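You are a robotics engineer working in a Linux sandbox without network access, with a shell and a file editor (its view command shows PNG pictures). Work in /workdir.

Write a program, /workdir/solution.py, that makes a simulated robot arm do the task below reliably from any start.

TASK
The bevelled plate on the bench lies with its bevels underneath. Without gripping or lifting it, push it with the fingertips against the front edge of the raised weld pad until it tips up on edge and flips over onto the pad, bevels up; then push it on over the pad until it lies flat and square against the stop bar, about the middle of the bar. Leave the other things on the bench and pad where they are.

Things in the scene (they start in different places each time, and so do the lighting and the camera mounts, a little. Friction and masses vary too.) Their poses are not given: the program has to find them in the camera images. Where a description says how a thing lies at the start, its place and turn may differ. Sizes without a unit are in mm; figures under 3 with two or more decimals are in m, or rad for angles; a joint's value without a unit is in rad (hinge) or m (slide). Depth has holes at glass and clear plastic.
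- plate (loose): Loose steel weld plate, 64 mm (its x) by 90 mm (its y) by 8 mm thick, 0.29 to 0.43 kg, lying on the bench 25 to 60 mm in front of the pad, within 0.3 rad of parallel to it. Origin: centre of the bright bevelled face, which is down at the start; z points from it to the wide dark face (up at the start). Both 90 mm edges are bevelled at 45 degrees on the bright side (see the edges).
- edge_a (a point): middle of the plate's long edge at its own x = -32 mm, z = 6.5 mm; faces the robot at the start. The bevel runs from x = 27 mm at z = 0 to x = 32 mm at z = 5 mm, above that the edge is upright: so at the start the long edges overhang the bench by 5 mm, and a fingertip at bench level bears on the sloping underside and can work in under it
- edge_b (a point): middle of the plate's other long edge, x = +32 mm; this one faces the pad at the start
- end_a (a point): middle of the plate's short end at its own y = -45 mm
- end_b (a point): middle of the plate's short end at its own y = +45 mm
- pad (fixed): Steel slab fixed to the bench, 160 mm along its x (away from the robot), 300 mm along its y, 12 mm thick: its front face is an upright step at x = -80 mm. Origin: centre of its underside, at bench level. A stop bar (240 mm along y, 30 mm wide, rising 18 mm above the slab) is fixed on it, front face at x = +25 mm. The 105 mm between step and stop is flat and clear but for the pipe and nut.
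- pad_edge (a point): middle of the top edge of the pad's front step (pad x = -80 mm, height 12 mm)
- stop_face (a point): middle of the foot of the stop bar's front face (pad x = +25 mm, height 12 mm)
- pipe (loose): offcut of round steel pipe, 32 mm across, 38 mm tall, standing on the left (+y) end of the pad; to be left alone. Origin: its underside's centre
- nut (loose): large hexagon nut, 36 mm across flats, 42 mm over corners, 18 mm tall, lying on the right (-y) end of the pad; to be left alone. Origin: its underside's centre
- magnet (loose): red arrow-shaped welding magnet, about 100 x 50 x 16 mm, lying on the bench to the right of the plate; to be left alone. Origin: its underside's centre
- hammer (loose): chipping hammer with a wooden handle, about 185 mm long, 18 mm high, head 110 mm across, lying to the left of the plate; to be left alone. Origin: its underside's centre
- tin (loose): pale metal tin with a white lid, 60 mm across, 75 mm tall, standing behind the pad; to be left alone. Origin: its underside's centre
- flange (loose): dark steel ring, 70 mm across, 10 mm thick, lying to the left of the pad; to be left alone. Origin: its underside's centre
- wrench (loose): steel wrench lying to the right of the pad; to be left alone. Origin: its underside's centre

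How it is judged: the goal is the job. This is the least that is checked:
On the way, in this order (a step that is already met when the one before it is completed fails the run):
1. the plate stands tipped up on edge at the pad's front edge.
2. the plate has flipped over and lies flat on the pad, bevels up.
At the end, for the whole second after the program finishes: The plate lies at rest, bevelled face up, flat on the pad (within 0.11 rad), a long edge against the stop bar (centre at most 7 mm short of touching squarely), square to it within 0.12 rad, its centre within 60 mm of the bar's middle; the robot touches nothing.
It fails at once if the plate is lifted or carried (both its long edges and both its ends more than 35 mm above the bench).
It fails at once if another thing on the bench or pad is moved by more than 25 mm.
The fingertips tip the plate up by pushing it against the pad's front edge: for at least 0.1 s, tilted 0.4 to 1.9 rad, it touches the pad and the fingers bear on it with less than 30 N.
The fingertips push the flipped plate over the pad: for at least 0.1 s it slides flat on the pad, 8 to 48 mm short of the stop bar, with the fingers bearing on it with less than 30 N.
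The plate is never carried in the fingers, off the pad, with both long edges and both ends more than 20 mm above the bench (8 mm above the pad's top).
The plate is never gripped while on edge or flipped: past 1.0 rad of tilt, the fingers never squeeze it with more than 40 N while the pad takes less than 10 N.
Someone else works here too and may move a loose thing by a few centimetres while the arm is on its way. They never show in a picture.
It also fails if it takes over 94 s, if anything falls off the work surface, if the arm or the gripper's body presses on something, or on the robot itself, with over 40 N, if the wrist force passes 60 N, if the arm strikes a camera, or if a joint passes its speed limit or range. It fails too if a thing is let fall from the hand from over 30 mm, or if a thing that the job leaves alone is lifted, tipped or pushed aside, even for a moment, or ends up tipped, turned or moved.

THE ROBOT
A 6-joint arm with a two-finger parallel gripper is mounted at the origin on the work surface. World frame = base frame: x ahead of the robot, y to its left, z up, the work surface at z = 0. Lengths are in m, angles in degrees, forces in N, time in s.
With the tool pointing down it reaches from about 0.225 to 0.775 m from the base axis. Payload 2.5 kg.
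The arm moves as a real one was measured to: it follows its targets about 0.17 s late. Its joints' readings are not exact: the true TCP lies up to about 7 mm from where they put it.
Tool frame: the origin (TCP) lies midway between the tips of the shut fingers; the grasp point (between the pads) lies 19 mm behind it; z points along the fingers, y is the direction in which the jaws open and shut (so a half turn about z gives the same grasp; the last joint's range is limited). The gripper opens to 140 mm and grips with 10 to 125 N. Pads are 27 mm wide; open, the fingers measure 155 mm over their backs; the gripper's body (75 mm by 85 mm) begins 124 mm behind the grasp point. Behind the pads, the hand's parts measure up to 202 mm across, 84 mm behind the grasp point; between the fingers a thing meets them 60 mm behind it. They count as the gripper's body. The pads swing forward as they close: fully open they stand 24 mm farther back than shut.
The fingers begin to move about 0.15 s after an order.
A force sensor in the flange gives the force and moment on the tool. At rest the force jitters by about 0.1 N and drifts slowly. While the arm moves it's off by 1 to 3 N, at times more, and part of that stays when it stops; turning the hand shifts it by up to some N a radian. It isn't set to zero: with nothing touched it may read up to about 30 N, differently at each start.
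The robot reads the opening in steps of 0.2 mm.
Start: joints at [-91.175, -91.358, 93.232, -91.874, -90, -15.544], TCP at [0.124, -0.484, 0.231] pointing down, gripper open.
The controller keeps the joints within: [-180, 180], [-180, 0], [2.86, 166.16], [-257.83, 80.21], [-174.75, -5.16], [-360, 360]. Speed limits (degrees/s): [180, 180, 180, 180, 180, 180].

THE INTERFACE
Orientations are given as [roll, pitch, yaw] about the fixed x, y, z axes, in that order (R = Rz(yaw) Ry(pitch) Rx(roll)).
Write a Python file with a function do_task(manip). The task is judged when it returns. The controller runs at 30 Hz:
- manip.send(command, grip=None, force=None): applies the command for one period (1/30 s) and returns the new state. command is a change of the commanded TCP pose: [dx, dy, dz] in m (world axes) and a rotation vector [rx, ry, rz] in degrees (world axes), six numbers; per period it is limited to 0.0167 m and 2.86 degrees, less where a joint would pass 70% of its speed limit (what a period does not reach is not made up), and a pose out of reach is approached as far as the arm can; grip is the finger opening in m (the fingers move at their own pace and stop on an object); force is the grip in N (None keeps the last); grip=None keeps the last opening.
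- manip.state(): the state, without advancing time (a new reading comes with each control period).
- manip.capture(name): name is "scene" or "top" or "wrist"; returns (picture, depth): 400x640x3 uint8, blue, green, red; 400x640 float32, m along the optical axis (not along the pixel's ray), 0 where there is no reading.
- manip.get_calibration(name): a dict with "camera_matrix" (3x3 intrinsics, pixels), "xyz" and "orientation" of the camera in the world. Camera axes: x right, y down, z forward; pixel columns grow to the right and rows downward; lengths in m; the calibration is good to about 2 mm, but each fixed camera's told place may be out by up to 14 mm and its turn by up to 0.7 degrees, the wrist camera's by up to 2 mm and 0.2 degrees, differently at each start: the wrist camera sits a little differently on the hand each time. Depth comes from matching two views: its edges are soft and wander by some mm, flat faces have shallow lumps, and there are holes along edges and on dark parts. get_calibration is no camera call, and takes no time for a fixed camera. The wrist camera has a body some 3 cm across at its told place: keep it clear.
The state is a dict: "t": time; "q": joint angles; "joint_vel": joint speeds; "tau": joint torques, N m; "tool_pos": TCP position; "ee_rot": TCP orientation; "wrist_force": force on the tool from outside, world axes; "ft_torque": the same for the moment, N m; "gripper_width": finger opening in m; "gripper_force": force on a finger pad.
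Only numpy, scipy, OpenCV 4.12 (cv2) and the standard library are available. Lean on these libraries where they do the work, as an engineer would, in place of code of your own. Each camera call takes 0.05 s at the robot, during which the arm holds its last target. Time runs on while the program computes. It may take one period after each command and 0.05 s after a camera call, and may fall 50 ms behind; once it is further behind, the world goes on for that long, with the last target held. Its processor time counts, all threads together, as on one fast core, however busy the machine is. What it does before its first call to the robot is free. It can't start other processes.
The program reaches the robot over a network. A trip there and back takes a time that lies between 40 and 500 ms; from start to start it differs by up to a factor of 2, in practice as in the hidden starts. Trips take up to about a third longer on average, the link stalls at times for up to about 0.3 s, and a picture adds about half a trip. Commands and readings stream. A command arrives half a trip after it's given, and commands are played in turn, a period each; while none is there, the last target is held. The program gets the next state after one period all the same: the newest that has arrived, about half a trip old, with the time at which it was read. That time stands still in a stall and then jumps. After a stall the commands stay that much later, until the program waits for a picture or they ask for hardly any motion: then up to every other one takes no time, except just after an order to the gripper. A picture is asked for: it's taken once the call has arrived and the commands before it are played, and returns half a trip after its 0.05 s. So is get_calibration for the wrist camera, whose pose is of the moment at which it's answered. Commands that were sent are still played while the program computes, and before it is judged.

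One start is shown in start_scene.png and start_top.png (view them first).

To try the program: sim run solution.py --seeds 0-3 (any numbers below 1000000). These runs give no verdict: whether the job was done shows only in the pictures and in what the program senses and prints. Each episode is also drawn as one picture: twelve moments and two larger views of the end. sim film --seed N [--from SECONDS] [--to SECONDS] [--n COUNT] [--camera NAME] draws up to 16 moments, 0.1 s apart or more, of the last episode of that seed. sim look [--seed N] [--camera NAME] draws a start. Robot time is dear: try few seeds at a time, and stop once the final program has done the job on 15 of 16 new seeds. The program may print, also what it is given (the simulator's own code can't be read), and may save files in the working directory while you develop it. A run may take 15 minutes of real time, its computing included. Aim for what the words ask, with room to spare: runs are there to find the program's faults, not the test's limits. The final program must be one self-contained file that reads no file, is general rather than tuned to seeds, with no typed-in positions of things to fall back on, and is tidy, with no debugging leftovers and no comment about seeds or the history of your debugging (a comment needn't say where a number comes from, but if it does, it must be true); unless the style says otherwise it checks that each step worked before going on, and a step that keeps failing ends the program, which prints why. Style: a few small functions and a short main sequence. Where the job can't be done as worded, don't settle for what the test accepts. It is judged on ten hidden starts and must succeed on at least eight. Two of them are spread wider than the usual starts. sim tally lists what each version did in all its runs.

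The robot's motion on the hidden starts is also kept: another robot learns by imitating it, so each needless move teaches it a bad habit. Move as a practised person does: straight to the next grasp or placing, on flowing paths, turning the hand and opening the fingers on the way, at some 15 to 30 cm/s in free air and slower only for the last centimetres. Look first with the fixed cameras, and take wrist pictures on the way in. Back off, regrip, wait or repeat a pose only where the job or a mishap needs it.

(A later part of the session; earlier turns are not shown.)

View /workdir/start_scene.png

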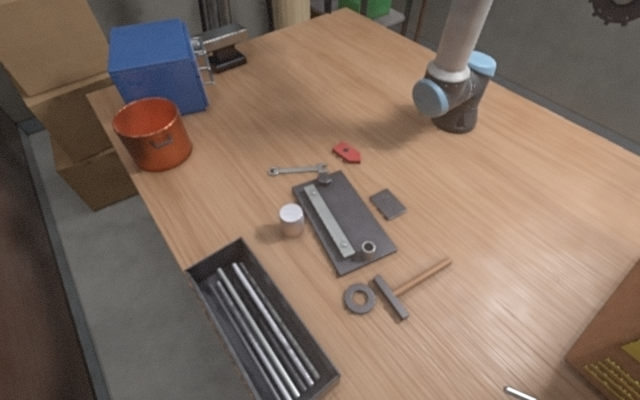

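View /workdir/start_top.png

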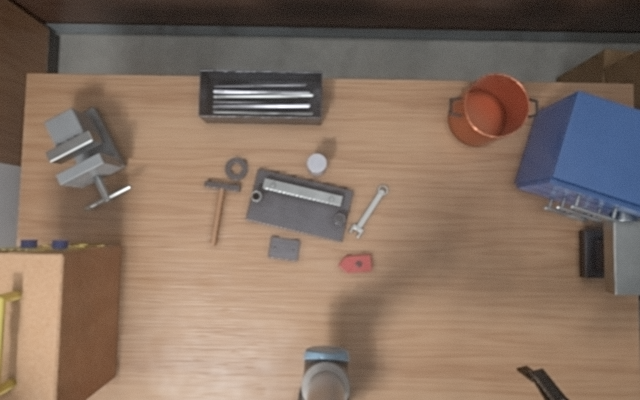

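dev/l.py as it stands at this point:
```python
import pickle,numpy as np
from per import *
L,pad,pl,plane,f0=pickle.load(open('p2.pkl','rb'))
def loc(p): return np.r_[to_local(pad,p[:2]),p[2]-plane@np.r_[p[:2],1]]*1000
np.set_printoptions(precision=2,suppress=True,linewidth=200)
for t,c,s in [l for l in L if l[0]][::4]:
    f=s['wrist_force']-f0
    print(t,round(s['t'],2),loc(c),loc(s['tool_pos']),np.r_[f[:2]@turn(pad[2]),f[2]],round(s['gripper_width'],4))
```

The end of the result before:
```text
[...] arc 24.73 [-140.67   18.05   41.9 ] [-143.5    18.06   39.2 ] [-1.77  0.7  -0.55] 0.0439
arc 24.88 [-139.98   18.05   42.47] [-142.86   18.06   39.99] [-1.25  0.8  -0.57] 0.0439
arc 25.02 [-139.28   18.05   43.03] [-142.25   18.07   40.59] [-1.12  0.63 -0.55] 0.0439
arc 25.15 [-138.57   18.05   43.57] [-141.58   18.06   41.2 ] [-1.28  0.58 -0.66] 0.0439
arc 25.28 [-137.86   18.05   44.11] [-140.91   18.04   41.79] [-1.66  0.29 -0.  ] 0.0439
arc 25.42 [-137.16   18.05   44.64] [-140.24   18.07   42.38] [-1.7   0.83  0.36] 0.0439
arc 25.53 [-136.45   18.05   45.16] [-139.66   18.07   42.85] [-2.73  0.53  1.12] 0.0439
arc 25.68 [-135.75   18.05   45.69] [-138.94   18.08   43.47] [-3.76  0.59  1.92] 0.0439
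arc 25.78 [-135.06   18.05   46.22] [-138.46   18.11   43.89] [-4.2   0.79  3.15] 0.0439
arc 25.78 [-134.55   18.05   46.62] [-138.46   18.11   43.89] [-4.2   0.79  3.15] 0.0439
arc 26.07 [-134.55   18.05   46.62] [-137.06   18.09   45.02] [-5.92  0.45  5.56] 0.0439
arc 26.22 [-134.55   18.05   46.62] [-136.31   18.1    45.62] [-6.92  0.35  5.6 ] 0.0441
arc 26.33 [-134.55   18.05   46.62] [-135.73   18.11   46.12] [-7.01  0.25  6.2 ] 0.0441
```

```bash
cd /workdir; sim film --seed 0 --from 16 --to 27.8 --n 12 --camera wrist
```

```text
picture: /workdir/pics/part_0_0.png
```

View /workdir/pics/part_0_0.png

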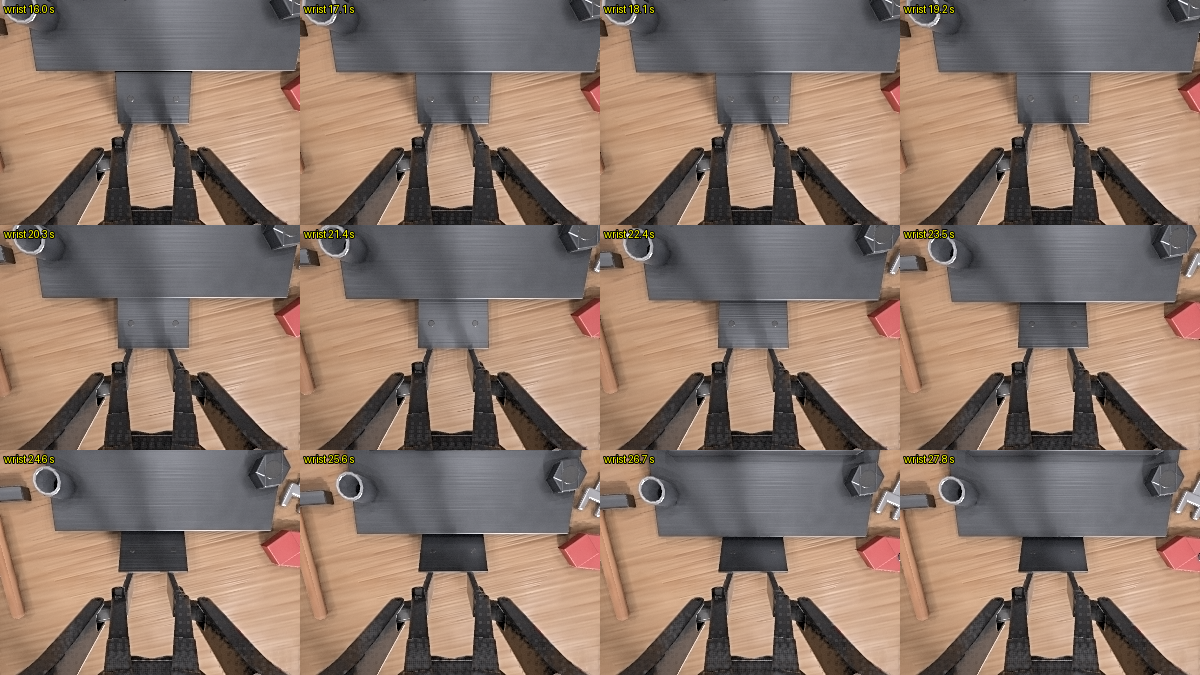

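```bash
cd /workdir; cat > solution.py <<'E'
"""Flip the bevelled plate over the pad's front step and push it to the stop bar.

A pose on the bench is (x, y, yaw). Lengths are in m, angles in rad, forces in N.
The hand points down with its jaws along the plate's long edge, so the narrow
front faces of the two fingertips push side by side.
"""
import cv2
import numpy as np
from scipy.interpolate import BPoly, PchipInterpolator
from scipy.optimize import least_squares
from scipy.spatial.transform import Rotation
from scipy.special import expit

PLATE_W, PLATE_L, PLATE_T, BEVEL = 0.064, 0.090, 0.008, 0.005
PAD_W, PAD_L, PAD_T = 0.160, 0.300, 0.012
BAR_W, BAR_L, BAR_T = 0.030, 0.240, 0.018
STEP_X, STOP_X = -0.080, 0.025      # faces of the step and the stop bar, pad frame

RATE = 30
TIP_FRONT = 0.0135                  # from the TCP to the fingertips' front faces
WIDE, NARROW = 0.056, 0.016         # jaw openings
HOVER = 0.030                       # fingertip height for looking
SKIM = 0.0012                       # fingertip height for pushing on the bench
STANDOFF = 0.007                    # gap to the plate before a push
LAST_BIT = 0.003                    # the end of a push that is made by feel
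MAX_FORCE = 32.0
TRIES = 3


class Mishap(Exception):
    """A step did not go as planned."""


# ---------------------------------------------------------------- geometry

def turn(yaw):
    return np.array([[np.cos(yaw), -np.sin(yaw)], [np.sin(yaw), np.cos(yaw)]])


def to_local(frame, xy):
    return (xy - frame[:2]) @ turn(frame[2])


def offset(frame, x, y=0.0):
    """The pose that lies (x, y) from `frame` along its own axes."""
    return np.r_[frame[:2] + turn(frame[2]) @ [x, y], frame[2]]


def euler(angles):
    return Rotation.from_euler("xyz", angles, degrees=True)


# ---------------------------------------------------------------- vision

def slab(xy, width, length, soft):
    return (expit((width / 2 - np.abs(xy[..., 0])) / soft)
            * expit((length / 2 - np.abs(xy[..., 1])) / soft))


def pad_shape(xy, soft):
    bar = slab(xy - [STOP_X + BAR_W / 2, 0], BAR_W, BAR_L, soft)
    return PAD_T * slab(xy, PAD_W, PAD_L, soft) + BAR_T * bar


def plate_shape(xy, soft):
    return PLATE_T * slab(xy, PLATE_W, PLATE_L, soft)


def survey(depth, matrix, place, rotation, stride):
    """Points (x, y, height over the bench) of a depth image, and the bench plane."""
    v, u = np.mgrid[0:depth.shape[0]:stride, 0:depth.shape[1]:stride]
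    seen = depth[v, u] > 0
    rays = np.c_[u[seen], v[seen], np.ones(seen.sum())] @ np.linalg.inv(matrix).T
    points = rotation.apply(rays * depth[v, u][seen, None]) + place
    points = points[(np.abs(points - [0.55, 0, 0]) < [0.35, 0.45, 0.06]).all(axis=1)]
    rows = np.c_[points[:, :2], np.ones(len(points))]
    plane = np.array([0, 0, np.percentile(points[:, 2], 20)])
    for band in (0.007, 0.005, 0.003, 0.002, 0.002):
        near = np.flatnonzero(np.abs(points[:, 2] - rows @ plane) < band)[::4]
        plane = np.linalg.lstsq(rows[near], points[near, 2], rcond=None)[0]
    points[:, 2] -= rows @ plane
    return points, plane


def search(points, shape, radius, frame, span, yaws, cell):
    """Coarse pose of `shape` within `span` of `frame`, by matching height maps."""
    n, m = 2 * int((span + radius) / cell), int(radius / cell)
    ij = np.floor(to_local(frame, points[:, :2]) / cell + n / 2).astype(int)
    inside = ((ij >= 0) & (ij < n)).all(axis=1)
    index = ij[inside] @ [n, 1]
    total = np.bincount(index, np.minimum(points[inside, 2], PAD_T + BAR_T), n * n)
    heights = np.float32(total / np.bincount(index, minlength=n * n).clip(1)).reshape(n, n)
    grid = (np.stack(np.mgrid[-m:m, -m:m], axis=-1) + 0.5) * cell
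    matches = []
    for yaw in yaws:
        template = np.float32(shape(grid @ turn(yaw), cell / 2))
        scores = cv2.matchTemplate(heights, template, cv2.TM_SQDIFF)
        cost, _, (j, i), _ = cv2.minMaxLoc(scores)
        matches.append((cost, (i + m - n / 2) * cell, (j + m - n / 2) * cell, yaw))
    _, x, y, yaw = min(matches)
    return offset(frame, x, y) + [0, 0, yaw]


def refine(points, shape, size, pose, blurs):
    """Fit the pose of `shape` to the points around it, with ever sharper edges."""
    for soft in blurs:
        reach = np.array(size) / 2 + 5 * soft
        near = points[(np.abs(to_local(pose, points[:, :2])) < reach).all(axis=1)]
        if len(near) < 100:
            break
        near = near[::len(near) // 4000 + 1]
        pose = least_squares(lambda p: shape(to_local(p, near[:, :2]), soft) - near[:, 2],
                             pose, loss="soft_l1", f_scale=0.002, x_scale=[0.01, 0.01, 0.1],
                             max_nfev=10, xtol=1e-4).x
    return pose


def fits(points, pose, size, height):
    """Whether the outline `size` at `pose` is filled by a level face at `height`."""
    inner = (np.abs(to_local(pose, points[:, :2])) < np.array(size) / 2 - 0.008).all(axis=1)
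    return inner.sum() > 50 and np.median(np.abs(points[inner, 2] - height)) < 0.003


def find_pad(points, guess=None):
    if guess is None:
        guess = search(points, pad_shape, 0.17, np.array([0.58, 0, 0]), 0.25,
                       np.linspace(-0.8, 0.8, 21), 0.006)
    pad = refine(points, pad_shape, (PAD_W, PAD_L), guess, (0.006, 0.003, 0.001))
    if not fits(points, offset(pad, (STEP_X + STOP_X) / 2), (STOP_X - STEP_X, PAD_L), PAD_T):
        raise Mishap("the pad is not to be seen")
    return pad


def find_plate(points, pad, level):
    """Pose of the plate if it lies flat at `level` (bench or pad top), else None."""
    floor = np.maximum(pad_shape(to_local(pad, points[:, :2]), 0.001), level)
    relief = np.c_[points[:, :2], np.maximum(points[:, 2], level) - floor]
    centre = offset(pad, STEP_X + (0.04 if level else -0.08))
    plate = search(relief, plate_shape, 0.056, centre, 0.11, np.linspace(-0.8, 0.8, 17), 0.004)
    plate = refine(relief, plate_shape, (PLATE_W, PLATE_L), plate, (0.002, 0.001))
    return plate if fits(points, plate, (PLATE_W, PLATE_L), level + PLATE_T) else None


# ---------------------------------------------------------------- the hand

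def tip_retreat(opening):
    """How far the fingertips swing back from the TCP as the jaws open."""
    link, inset = 0.100, 0.005
    return np.sqrt(link ** 2 - inset ** 2) - np.sqrt(link ** 2 - (opening / 2 - inset) ** 2)


class Hand:
    """Drives the fingertips. A stance is (x, y, yaw, height, opening): the pose midway
    between their front faces, their height over the bench, and the jaw opening."""

    def __init__(self, manip):
        self.manip = manip
        self.state = manip.state()
        self.bench_z = 0.0
        self.position = np.array(self.state["tool_pos"])
        self.rotation = euler(self.state["ee_rot"])
        self.opening = self.state["gripper_width"]
        camera = manip.get_calibration("wrist")
        self.matrix = camera["camera_matrix"]
        self.mount = (self.rotation.inv().apply(camera["xyz"] - self.position),
                      self.rotation.inv() * euler(camera["orientation"]))
        self.tare()

    def stance(self, measured=False):
        x, y, z = self.state["tool_pos"] if measured else self.position
        pose = offset(np.array([x, y, self.rotation.as_euler("xyz")[2]]), TIP_FRONT)
        return np.r_[pose, z - self.bench_z + tip_retreat(self.opening), self.opening]

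    def tare(self):
        self.zero = np.array(self.state["wrist_force"])

    def force(self):
        return self.state["wrist_force"] - self.zero

    def step(self, stance):
        height, opening = stance[3:]
        position = np.r_[offset(stance[:3], -TIP_FRONT)[:2],
                         self.bench_z + height - tip_retreat(opening)]
        rotation = Rotation.from_euler("xyz", [np.pi, 0, stance[2]])
        spin = (rotation * self.rotation.inv()).as_rotvec(degrees=True)
        grip = float(opening) if abs(opening - self.opening) > 1e-7 else None
        self.state = self.manip.send([*(position - self.position), *spin], grip=grip)
        self.position, self.rotation, self.opening = position, rotation, opening

    def follow(self, path, seconds, max_force=MAX_FORCE):
        """Run along path(0..1), easing in and out."""
        for phase in np.linspace(0, np.pi, int(seconds * RATE) + 1)[1:]:
            self.step(path((1 - np.cos(phase)) / 2))
            if np.linalg.norm(self.force()) > max_force:
                raise Mishap("the fingers met too much resistance")

    def glide(self, *stances, speed, max_force=MAX_FORCE):
        """Move to the last stance on a curve that bends towards the ones before it."""
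        path = BPoly(np.array([self.stance(), *stances])[:, None], [0, 1])
        samples = path(np.linspace(0, 1, 20)) * [1, 1, 0.1, 1, 0.5]
        length = np.linalg.norm(np.diff(samples, axis=0), axis=1).sum()
        self.follow(path, 0.3 + length / speed, max_force)

    def feel(self, direction, travel, lead, threshold):
        """Creep along `direction` until something resists; return where it did.

        The target never runs more than `lead` ahead of the newest reading, which
        bounds the force however late the readings come."""
        start, gone = self.stance(), 0.0
        axis = np.r_[direction[:2], 0, direction[2], 0]
        for _ in range(6 * RATE):
            reached = (self.stance(measured=True) - start) @ axis
            if -self.force() @ direction > threshold:
                return start + reached * axis
            if reached > travel:
                break
            gone = np.clip(reached + lead, gone, gone + 3 * lead / RATE)
            self.step(start + gone * axis)
        raise Mishap("the fingers found nothing to bear on")

    def look(self):
        """Survey with the wrist camera once the arm has caught up with its target."""
        for _ in range(6):
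            self.step(self.stance())
        depth = self.manip.capture("wrist")[1]
        return survey(depth, self.matrix, self.position + self.rotation.apply(self.mount[0]),
                      self.rotation * self.mount[1], stride=2)


# ---------------------------------------------------------------- the job

def behind(plate, gap, height, opening=WIDE):
    """Stance `gap` short of the plate's near edge."""
    return np.r_[offset(plate, -PLATE_W / 2 - gap), height, opening]


def approach(hand):
    """Find pad and plate from above, go there, and measure them with the wrist camera."""
    camera = hand.manip.get_calibration("top")
    points, _ = survey(hand.manip.capture("top")[1], camera["camera_matrix"], camera["xyz"],
                       euler(camera["orientation"]), stride=1)
    pad = find_pad(points)
    plate = find_plate(points, pad, 0.0)
    if plate is None:
        raise Mishap("the plate is not to be seen in front of the pad")
    hand.glide(behind(plate, 0.04, 0.18), behind(plate, 0.02, HOVER), speed=0.22)
    points, plane = hand.look()
    hand.bench_z = plane @ [*hand.position[:2], 1]
    return find_pad(points, pad), points


def land(hand, plate):
    """Come down behind the plate and take the bench's height by touch."""
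    hand.tare()
    hand.glide(behind(plate, STANDOFF, hand.stance()[3]), behind(plate, STANDOFF, 0.0025),
               speed=0.07)
    hand.bench_z += hand.feel(np.array([0, 0, -1.0]), 0.008, lead=0.001, threshold=3.0)[3]
    hand.glide(behind(plate, STANDOFF, SKIM), speed=0.05, max_force=np.inf)


def push_to(hand, plate, pad, face_x, height):
    """Push the plate square against a face of the pad, steering towards its middle.
    Returns the stance at which the plate came up against it."""
    x, y = to_local(pad, plate[:2])
    goal_x = face_x - PLATE_W / 2
    sideways = 0.3 * max(goal_x - x - 0.01, 0)
    goal = offset(pad, goal_x, y - np.clip(y, -sideways, sideways))
    stances = [hand.stance(), behind(plate, 0, height), behind(goal, LAST_BIT, height)]
    run = np.linalg.norm(stances[2][:2] - stances[1][:2]) + 1e-3
    path = PchipInterpolator(np.array([0, STANDOFF, STANDOFF + run]) / (STANDOFF + run), stances)
    hand.follow(path, 0.6 + run / 0.05, max_force=np.inf)
    ahead = np.r_[np.cos(pad[2]), np.sin(pad[2]), 0]
    return hand.feel(ahead, LAST_BIT + 0.008, lead=0.002, threshold=9.0)


def tip_over(hand, contact):
    tilt = np.radians([0, 8, 16, 30, 45, 60, 75, 90])
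    under = np.array([0, 0, 0, 3, 7, 12, 15, 17]) / 1000
    opening = np.interp(tilt, np.radians([12, 75]), [WIDE, NARROW])
    sin, cos, lip = np.sin(tilt), np.cos(tilt), PLATE_T - BEVEL
    span = np.maximum(PLATE_W * cos + lip * sin, (PLATE_W - BEVEL) * cos + PLATE_T * sin)
    rise = PLATE_W * sin + np.maximum(BEVEL * (cos - sin), 0) - BEVEL
    stances = [np.r_[offset(contact[:3], PLATE_W - s + 0.0015), contact[3] + r - u, o]
               for s, r, u, o in zip(span, rise, under, opening)]
    stances[0] = hand.stance()
    stances.append(np.r_[offset(stances[-1][:3], 0.016), stances[-1][3:]])
    gaps = np.linalg.norm(np.diff(stances, axis=0)[:, [0, 1, 3]], axis=1)
    hand.follow(PchipInterpolator(np.r_[0, np.cumsum(gaps)] / gaps.sum(), stances), TIP_SECONDS)
    hand.glide(np.r_[offset(contact[:3], PLATE_W - 0.025), hand.stance()[3], WIDE],
               np.r_[offset(contact[:3], PLATE_W - 0.030), HOVER, WIDE], speed=0.12)

TIP_SECONDS = 3.5

def do_task(manip):
    hand = Hand(manip)
    try:
        pad, points = approach(hand)
        plate = find_plate(points, pad, 0.0)
        land(hand, plate)
        contact = push_to(hand, plate, pad, STEP_X, SKIM)
        tip_over(hand, contact)
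        points, _ = hand.look()
        plate = find_plate(points, pad, PAD_T)
        if plate is None:
            raise Mishap("no flip")
        hand.tare()
        hand.glide(behind(plate, STANDOFF+.004, PAD_T + 0.002), behind(plate, STANDOFF, PAD_T + 0.002), speed=0.08)
        contact = push_to(hand, plate, pad, STOP_X, PAD_T + 0.002)
        hand.glide(np.r_[offset(contact[:3], -0.015), contact[3:]],
                   np.r_[offset(contact[:3], -0.020), 0.06, WIDE], speed=0.12, max_force=np.inf)
        find_plate(hand.look()[0], pad, PAD_T)
    except Mishap as why:
        print("Stopped:", why)
E
cat > dev/tail.py <<'E'

# ---- dev instrumentation
import pickle as _pk, time as _tm
_L=[];_tag=['start'];_I=[];_H=[None];_pad=[None]
def _wrap(name):
    f=globals()[name]
    def g(*a,**k):
        old=_tag[0];_tag[0]=name;t=_H[0].state['t'] if _H[0] else 0
        try: r=f(*a,**k)
        finally: _tag[0]=old
        if name=='find_pad': _pad[0]=r; print('pad',r.round(4))
        if name=='find_plate': print('%.1f plate lvl'%t,a[2],None if r is None else (np.r_[to_local(a[1],r[:2])*1000,np.degrees(r[2]-a[1][2])]).round(1))
        if name=='push_to': print('%.1f contact err mm'%_H[0].state['t'],round((to_local(a[2],r[:2])[0]+PLATE_W-a[3])*1000,1))
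        return r
    globals()[name]=g
for _n in ['find_pad','find_plate','approach','land','push_to','tip_over']: _wrap(_n)
_st=Hand.step
def _step(self,s):
    _H[0]=self;_st(self,s);_L.append((_tag[0],self.stance(),self.stance(True),self.force(),self.state['t'],self.state['gripper_width']))
Hand.step=_step
_fe=Hand.feel
def _feel(self,d,*a,**k):
    r=_fe(self,d,*a,**k)
    if d[2]: print('bench err mm',round(r[3]*1000,2))
    return r
Hand.feel=_feel
_sv=survey
def survey(*a,**k):
    r=_sv(*a,**k);_I.append(r[0].astype('f4'));return r
_do=do_task
def do_task(m):
    try:_do(m)
    finally:
        pk={}
        for l in _L: pk[l[0]]=max(pk.get(l[0],0),round(float(np.linalg.norm(l[3])),1))
        name='dev/log_%d.pkl'%int(abs(_pad[0][0]*1e4)) if _pad[0] is not None else 'dev/log_x.pkl'
        print(pk,name)
        _pk.dump((_L,_pad[0],_I),open(name,'wb'))
E
cat > dev/l.py <<'E'
import pickle,numpy as np,sys
sys.path.insert(0,'/workdir')
from solution import *
L,pad,I=pickle.load(open(sys.argv[1],'rb'))
def loc(p): return np.r_[to_local(pad,p[:2]),p[3]]*1000
np.set_printoptions(precision=1,suppress=True,linewidth=200)
for g,c,m,f,t,w in [l for l in L if l[0] in sys.argv[3:]][::int(sys.argv[2])]:
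    print(g[:4],round(t,2),loc(c),loc(m),np.r_[f[:2]@turn(pad[2]),f[2]],round(c[4]*1e3,1),round(w*1e3,1))
E
(cat solution.py; echo "NARROW=WIDE; TIP_SECONDS=12"; cat dev/tail.py) > dev/run.py; sim run dev/run.py --seeds 0-1
```

```text
seed 0: ran (16.31 s, 0.06 s of it while the program computed)
  peaks (forces smoothed over 0.04 s; joint_speed as a share of its limit): {'wrist_N': 49.01, 'joint_speed': 0.3}
  printed:
    pad [ 0.6209 -0.0383 -0.2475]
    0.0 plate lvl 0.0 [-142.4   19.6    6.9]
    pad [ 0.6137 -0.0481 -0.2503]
    4.1 plate lvl 0.0 [-143.5   19.9    7. ]
    bench err mm 0.12
    10.1 contact err mm 1.4
    Stopped: the fingers met too much resistance
    {'approach': 7.2, 'land': 21.0, 'push_to': 12.8, 'tip_over': 32.9} dev/log_6137.pkl
seed 1: ran (5.61 s, 0.07 s of it while the program computed)
  peaks (forces smoothed over 0.04 s; joint_speed as a share of its limit): {'wrist_N': 0.65, 'joint_speed': 0.28}
  printed:
    pad [0.6299 0.0399 0.2261]
    0.0 plate lvl 0.0 [-160.5   -2.    -3.9]
    Stopped: the pad is not to be seen
    {'approach': 6.2} dev/log_6299.pkl
seed 0 drawn, picture: /workdir/pics/film_4_0.png
seed 1 drawn, picture: /workdir/pics/film_4_1.png
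2 run
```

```bash
cd /workdir/dev; python3 l.py log_6137.pkl 3 land push_to;  python3 l.py log_6137.pkl 5 tip_over; cat > pv.py <<'E'
import pickle,numpy as np,sys,cv2
sys.path.insert(0,'/workdir')
from solution import *
L,pad,I=pickle.load(open(sys.argv[1],'rb'))
out=[]
for p in I:
    im=np.zeros((500,500,3),'u1');q=(to_local(pad,p[:,:2])*-1000+[150,250]).astype(int)
    ok=((q>=0)&(q<499)).all(1);c=cv2.applyColorMap(np.clip((p[ok,2]+.01)/.045*255,0,255).astype('u1'),cv2.COLORMAP_TURBO)[:,0]
    for a in(0,1):
        for b in (0,1): im[q[ok,0]+a,q[ok,1]+b]=c
    cv2.rectangle(im,(100,70),(400,230),(255,255,255));out.append(im)
cv2.imwrite('v.png',np.hstack(out))
E
python3 pv.py log_6299.pkl
```

View /workdir/dev/v.png

```text
land 4.42 [-189.4   24.    26. ] [-189.5   24.1   26.1] [ 0.2 -0.1 -0.3] 56.0 55.9
land 4.51 [-188.3   22.6   25.9] [-189.5   24.1   26.1] [ 0.3 -0.2 -0.3] 56.0 55.9
land 4.64 [-186.3   20.2   24.6] [-189.4   24.1   26.1] [ 0.4 -0.2 -0.2] 56.0 55.9
land 4.74 [-184.3   17.8   21. ] [-189.2   23.8   26. ] [ 0.1 -0.1 -0.2] 56.0 55.9
land 4.83 [-182.9   16.1   15.1] [-188.5   23.    25.9] [ 0.  -0.1 -0.2] 56.0 55.9
land 4.94 [-182.3   15.3    8.4] [-186.8   20.9   24.8] [0.  0.2 0. ] 56.0 55.9
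land 5.04 [-182.2   15.2    3.5] [-185.    18.8   21.9] [ 0.2 -0.6  0.3] 56.0 55.9
land 5.12 [-182.2   15.2    2.5] [-183.7   17.2   17.9] [-0.5 -0.7 -0.2] 56.0 55.9
land 5.24 [-182.2   15.2    2.5] [-182.7   15.9   11. ] [ 0.5 -0.5 -0.1] 56.0 55.9
land 5.33 [-182.2   15.2    2.5] [-182.4   15.4    6.4] [ 0.1 -0.1 -0.9] 56.0 55.9
land 5.44 [-182.2   15.2    2.5] [-182.3   15.2    3.7] [ 0.  -0.6  0.1] 56.0 55.9
land 5.53 [-182.2   15.2    2.4] [-182.2   15.2    2.9] [ 0.4 -0.6 -0.3] 56.0 55.9
land 5.63 [-182.2   15.2    2.1] [-182.2   15.2    2.6] [ 0.1 -0.4 -0.1] 56.0 55.9
land 5.74 [-182.2   15.2    1.8] [-182.2   15.2    2.5] [ 0.4 -0.4  0. ] 56.0 55.9
land 5.83 [-182.2   15.2    1.5] [-182.2   15.2    2.4] [ 0.2 -0.5 -0.2] 56.0 55.9
land 5.93 [-182.2   15.2    1.3] [-182.2   15.2    2.2] [ 0.3 -0.2 -0.2] 56.0 55.9
land 6.04 [-182.2   15.2    1. ] [-182.2   15.2    1.9] [ 0.4 -0.4 -0.1] 56.0 55.9
land 6.14 [-182.2   15.2    0.7] [-182.2   15.2    1.6] [ 0.2 -0.2 -0.2] 56.0 55.9
land 6.23 [-182.2   15.2    0.5] [-182.2   15.2    1.4] [ 0.3 -0.4 -0.2] 56.0 55.9
land 6.34 [-182.2   15.2    0.2] [-182.2   15.2    1.1] [ 0.5 -0.1 -0.4] 56.0 55.9
land 6.43 [-182.2   15.2   -0. ] [-182.2   15.2    0.9] [ 0.3 -0.3 -0.2] 56.0 55.9
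land 6.51 [-182.2   15.2   -0.2] [-182.2   15.2    0.7] [ 0.1 -0.4 -0.1] 56.0 55.9
land 6.62 [-182.2   15.2   -0.5] [-182.2   15.2    0.4] [ 0.  -0.2  0. ] 56.0 55.9
land 6.73 [-182.2   15.2   -0.8] [-182.2   15.2    0.1] [-0.7 -0.   2.9] 56.0 55.9
land 6.83 [-182.2   15.2   -0.8] [-182.1   15.1   -0.1] [-3.4  0.2  7.4] 56.0 55.9
land 6.94 [-182.2   15.2    0.1] [-182.1   15.1   -0.1] [-6.3  0.3 14.2] 56.0 55.9
land 7.03 [-182.2   15.2    1. ] [-182.    15.1   -0.2] [-8.6  0.4 19.2] 56.0 56.1
push 7.14 [-182.1   15.2    1.2] [-182.1   15.1   -0.1] [-5.5  0.3 11.5] 56.0 55.9
push 7.24 [-181.    15.4    1.2] [-182.2   15.2    0.2] [ 0.3  0.3 -0.5] 56.0 55.9
push 7.34 [-178.7   15.7    1.2] [-182.2   15.2    0.7] [ 0.4 -0.3 -0.4] 56.0 55.9
push 7.42 [-175.4   16.     1.2] [-182.1   15.2    1. ] [-0.  -0.3 -0.5] 56.0 55.9
push 7.53 [-171.3   16.2    1.2] [-181.2   15.3    1.2] [ 0.4  0.1 -0.4] 56.0 55.9
push 7.62 [-166.8   16.3    1.2] [-179.7   15.4    1.2] [ 0.2  0.1 -0.4] 56.0 55.9
push 7.73 [-162.    16.     1.2] [-176.6   15.5    1.2] [-0.1  0.4 -0.5] 56.0 55.9
push 7.83 [-157.5   15.6    1.2] [-173.2   15.5    1.2] [-4.8 -0.2  3.2] 56.0 55.9
push 7.92 [-153.5   14.9    1.2] [-170.    15.4    1.1] [-5.3  0.9  4. ] 56.0 55.9
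push 8.04 [-150.3   14.3    1.2] [-164.3   15.2    1.1] [-4.8  1.   3.5] 56.0 55.9
push 8.12 [-148.1   13.8    1.2] [-161.    15.     1.1] [-4.7  1.   3.4] 56.0 55.9
push 8.23 [-147.1   13.5    1.2] [-156.    14.6    1.1] [-4.6  1.   3.9] 56.0 55.9
push 8.33 [-147.    13.5    1.2] [-152.5   14.3    1.1] [-3.4  0.7  3.2] 56.0 55.9
push 8.44 [-147.    13.5    1.2] [-149.7   14.     1.1] [-4.1  1.6  2.8] 56.0 55.9
push 8.54 [-146.8   13.5    1.2] [-148.3   13.8    1.1] [-3.5  2.3  2.8] 56.0 55.9
push 8.62 [-146.2   13.5    1.2] [-147.7   13.7    1.1] [-3.4  1.7  2.2] 56.0 55.9
push 8.72 [-145.6   13.5    1.2] [-147.5   13.7    1.1] [-3.5  1.9  2.6] 56.0 55.9
push 8.84 [-145.4   13.5    1.2] [-147.3   13.7    1.1] [-3.8  1.8  2.3] 56.0 55.9
push 8.94 [-145.1   13.5    1.2] [-146.8   13.7    1.1] [-3.8  1.1  2.3] 56.0 55.9
push 9.03 [-144.5   13.5    1.2] [-146.4   13.6    1.1] [-4.1  0.6  2.7] 56.0 55.9
push 9.14 [-144.2   13.5    1.2] [-145.9   13.6    1.1] [-4.2  0.7  2.6] 56.0 55.9
push 9.23 [-143.8   13.5    1.2] [-145.6   13.6    1.1] [-4.4  0.4  2.6] 56.0 55.9
push 9.34 [-143.3   13.5    1.2] [-145.1   13.5    1.1] [-3.8  0.7  2.7] 56.0 55.9
push 9.43 [-142.9   13.5    1.2] [-144.8   13.6    1.1] [-4.   0.4  2.6] 56.0 55.9
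push 9.51 [-142.7   13.5    1.2] [-144.5   13.5    1.1] [-3.9  0.5  2.3] 56.0 55.9
push 9.63 [-142.1   13.5    1.2] [-144.    13.5    1.1] [-3.9  0.3  2.4] 56.0 55.9
push 9.73 [-141.8   13.5    1.2] [-143.6   13.5    1.1] [-4.1  0.   2.5] 56.0 55.9
push 9.83 [-141.3   13.5    1.2] [-143.2   13.5    1.1] [-4.  -0.1  2.9] 56.0 55.9
push 9.94 [-140.9   13.5    1.2] [-142.7   13.5    1.1] [-4.7 -0.   3.4] 56.0 55.9
push 10.03 [-140.7   13.5    1.2] [-142.6   13.5    1. ] [-8.2 -0.2  6.3] 56.0 55.9
tip_ 10.11 [-140.6   13.5    1.2] [-142.5   13.5    1. ] [-11.1  -0.3   9.2] 56.0 55.9
tip_ 10.27 [-140.6   13.5    1.3] [-142.4   13.5    0.9] [-15.6  -0.4  12.9] 56.0 56.1
tip_ 10.44 [-140.6   13.5    1.4] [-142.2   13.5    0.8] [-17.9  -0.6  15.3] 56.0 56.1
tip_ 10.61 [-140.6   13.5    1.7] [-142.3   13.5    0.9] [-17.4  -0.8  13.6] 56.0 56.1
tip_ 10.75 [-140.7   13.5    2. ] [-142.3   13.5    1. ] [-16.4  -0.5  11.3] 56.0 56.1
tip_ 10.94 [-140.7   13.5    2.4] [-142.3   13.5    1.1] [-13.4  -0.4   5.9] 56.0 56.1
tip_ 11.08 [-140.7   13.5    3. ] [-142.4   13.5    1.2] [-10.9  -0.3   0.5] 56.0 55.9
tip_ 11.28 [-140.8   13.5    3.6] [-142.4   13.6    1.6] [-10.1  -0.1  -2. ] 56.0 55.9
tip_ 11.44 [-140.8   13.5    4.3] [-142.4   13.6    2.1] [-9.9 -0.1 -2.2] 56.0 55.9
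tip_ 11.61 [-140.8   13.5    5. ] [-142.5   13.6    2.6] [-9.8  0.1 -2. ] 56.0 55.9
tip_ 11.74 [-140.8   13.5    5.9] [-142.5   13.5    3.2] [-9.3  0.  -2. ] 56.0 55.9
tip_ 11.94 [-140.9   13.5    6.9] [-142.5   13.6    4.1] [-8.8  0.6 -2.1] 56.0 55.9
tip_ 12.11 [-140.9   13.5    7.9] [-142.4   13.5    5. ] [-8.5  0.3 -2. ] 56.0 55.9
tip_ 12.27 [-140.9   13.5    9. ] [-142.4   13.5    5.9] [-8.9  0.2 -2. ] 56.0 55.9
tip_ 12.42 [-140.8   13.5   10.2] [-142.4   13.6    6.8] [-9.   0.5 -2. ] 56.0 55.9
tip_ 12.6 [-140.7   13.5   11.4] [-142.3   13.6    8.1] [-7.7  0.8 -1.5] 56.0 55.9
tip_ 12.78 [-140.5   13.5   12.7] [-142.2   13.5    9.3] [-7.8  0.9 -1.6] 56.0 55.9
tip_ 12.93 [-140.2   13.5   14.1] [-142.1   13.6   10.5] [-7.7  0.5 -1.3] 56.0 55.9
tip_ 13.08 [-139.9   13.5   15.6] [-142.    13.6   11.7] [-7.6  0.6 -0.7] 56.0 55.9
tip_ 13.28 [-139.5   13.5   17. ] [-141.7   13.5   13.2] [-8.7  0.1 -1.2] 56.0 55.9
tip_ 13.44 [-139.    13.5   18.5] [-141.4   13.6   14.6] [-10.3   0.4  -0.5] 56.0 55.9
tip_ 13.6 [-138.4   13.5   20.1] [-141.2   13.6   16. ] [-10.6   0.1  -0.1] 56.0 55.9
tip_ 13.78 [-137.6   13.5   21.6] [-140.8   13.6   17.5] [-11.3   0.2   0.3] 56.0 55.9
tip_ 13.93 [-136.7   13.5   23.2] [-140.4   13.6   18.8] [-13.    0.    1.3] 56.0 55.9
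tip_ 14.11 [-135.7   13.5   24.8] [-139.9   13.6   20.4] [-15.8   0.4   2.3] 56.0 55.9
tip_ 14.26 [-134.6   13.5   26.3] [-139.4   13.6   21.7] [-18.4  -0.    3.2] 56.0 55.9
tip_ 14.43 [-133.5   13.5   27.6] [-138.8   13.6   23.2] [-21.8  -0.7   4.5] 56.0 55.9
tip_ 14.6 [-132.1   13.5   29. ] [-138.2   13.6   24.5] [-26.   -0.5   6.8] 56.0 55.9
tip_ 14.76 [-130.6   13.5   30.3] [-137.6   13.6   25.6] [-30.5  -0.8   8.7] 56.0 55.9
```

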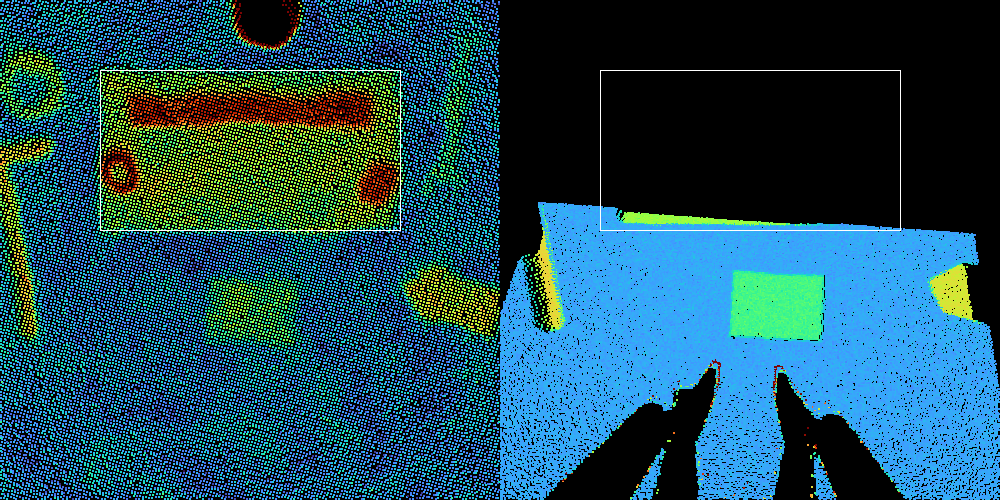

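```bash
cd /workdir; python3 - <<'E'
s=open('solution.py').read()
s=s.replace('''    hand.glide(behind(plate, 0.04, 0.18), behind(plate, 0.02, HOVER), speed=0.22)
''','''    x, y = to_local(pad, plate[:2])
    view = np.r_[offset(pad, max(x - PLATE_W / 2, STEP_X - 0.10), y)[:2], plate[2]]
    hand.glide(np.r_[offset(view, -0.03), 0.18, WIDE], np.r_[view, 0.05, WIDE], speed=0.22)
''')
s=s.replace("hand.glide(behind(plate, STANDOFF, hand.stance()[3]), behind(plate, STANDOFF, 0.0025),\n               speed=0.07)","hand.glide(behind(plate, STANDOFF, HOVER), behind(plate, STANDOFF, 0.002), speed=0.09)")
s=s.replace("MAX_FORCE = 32.0","MAX_FORCE = 26.0")
open('solution.py','w').write(s)
E
(cat solution.py; echo "TIP_SECONDS=6"; cat dev/tail.py) > dev/run.py; sim run dev/run.py --seeds 0-1
```

```text
seed 0: ran (13.98 s)
  peaks (forces smoothed over 0.04 s; joint_speed as a share of its limit): {'wrist_N': 58.23, 'joint_speed': 0.3}
  printed:
    pad [ 0.6209 -0.0383 -0.2475]
    0.0 plate lvl 0.0 [-142.4   19.6    6.9]
    pad [ 0.6142 -0.0468 -0.2506]
    4.0 plate lvl 0.0 [-143.8   18.6    7.1]
    bench err mm -0.04
    10.0 contact err mm 1.3
    Stopped: the fingers met too much resistance
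    {'approach': 7.2, 'land': 20.7, 'push_to': 17.3, 'tip_over': 27.2} dev/log_6141.pkl
seed 1: ran (13.61 s)
  peaks (forces smoothed over 0.04 s; joint_speed as a share of its limit): {'wrist_N': 52.17, 'joint_speed': 0.28}
  printed:
    pad [0.6299 0.0399 0.2261]
    0.0 plate lvl 0.0 [-160.5   -2.    -3.9]
    pad [0.6412 0.0175 0.2141]
    3.9 plate lvl 0.0 [-161.4   -3.8   -3.5]
    bench err mm 0.65
    9.7 contact err mm 1.3
    Stopped: the fingers met too much resistance
    {'approach': 6.1, 'land': 20.0, 'push_to': 14.2, 'tip_over': 28.0} dev/log_6411.pkl
seed 0 drawn, picture: /workdir/pics/film_6_0.png
seed 1 drawn, picture: /workdir/pics/film_6_1.png
2 run
```

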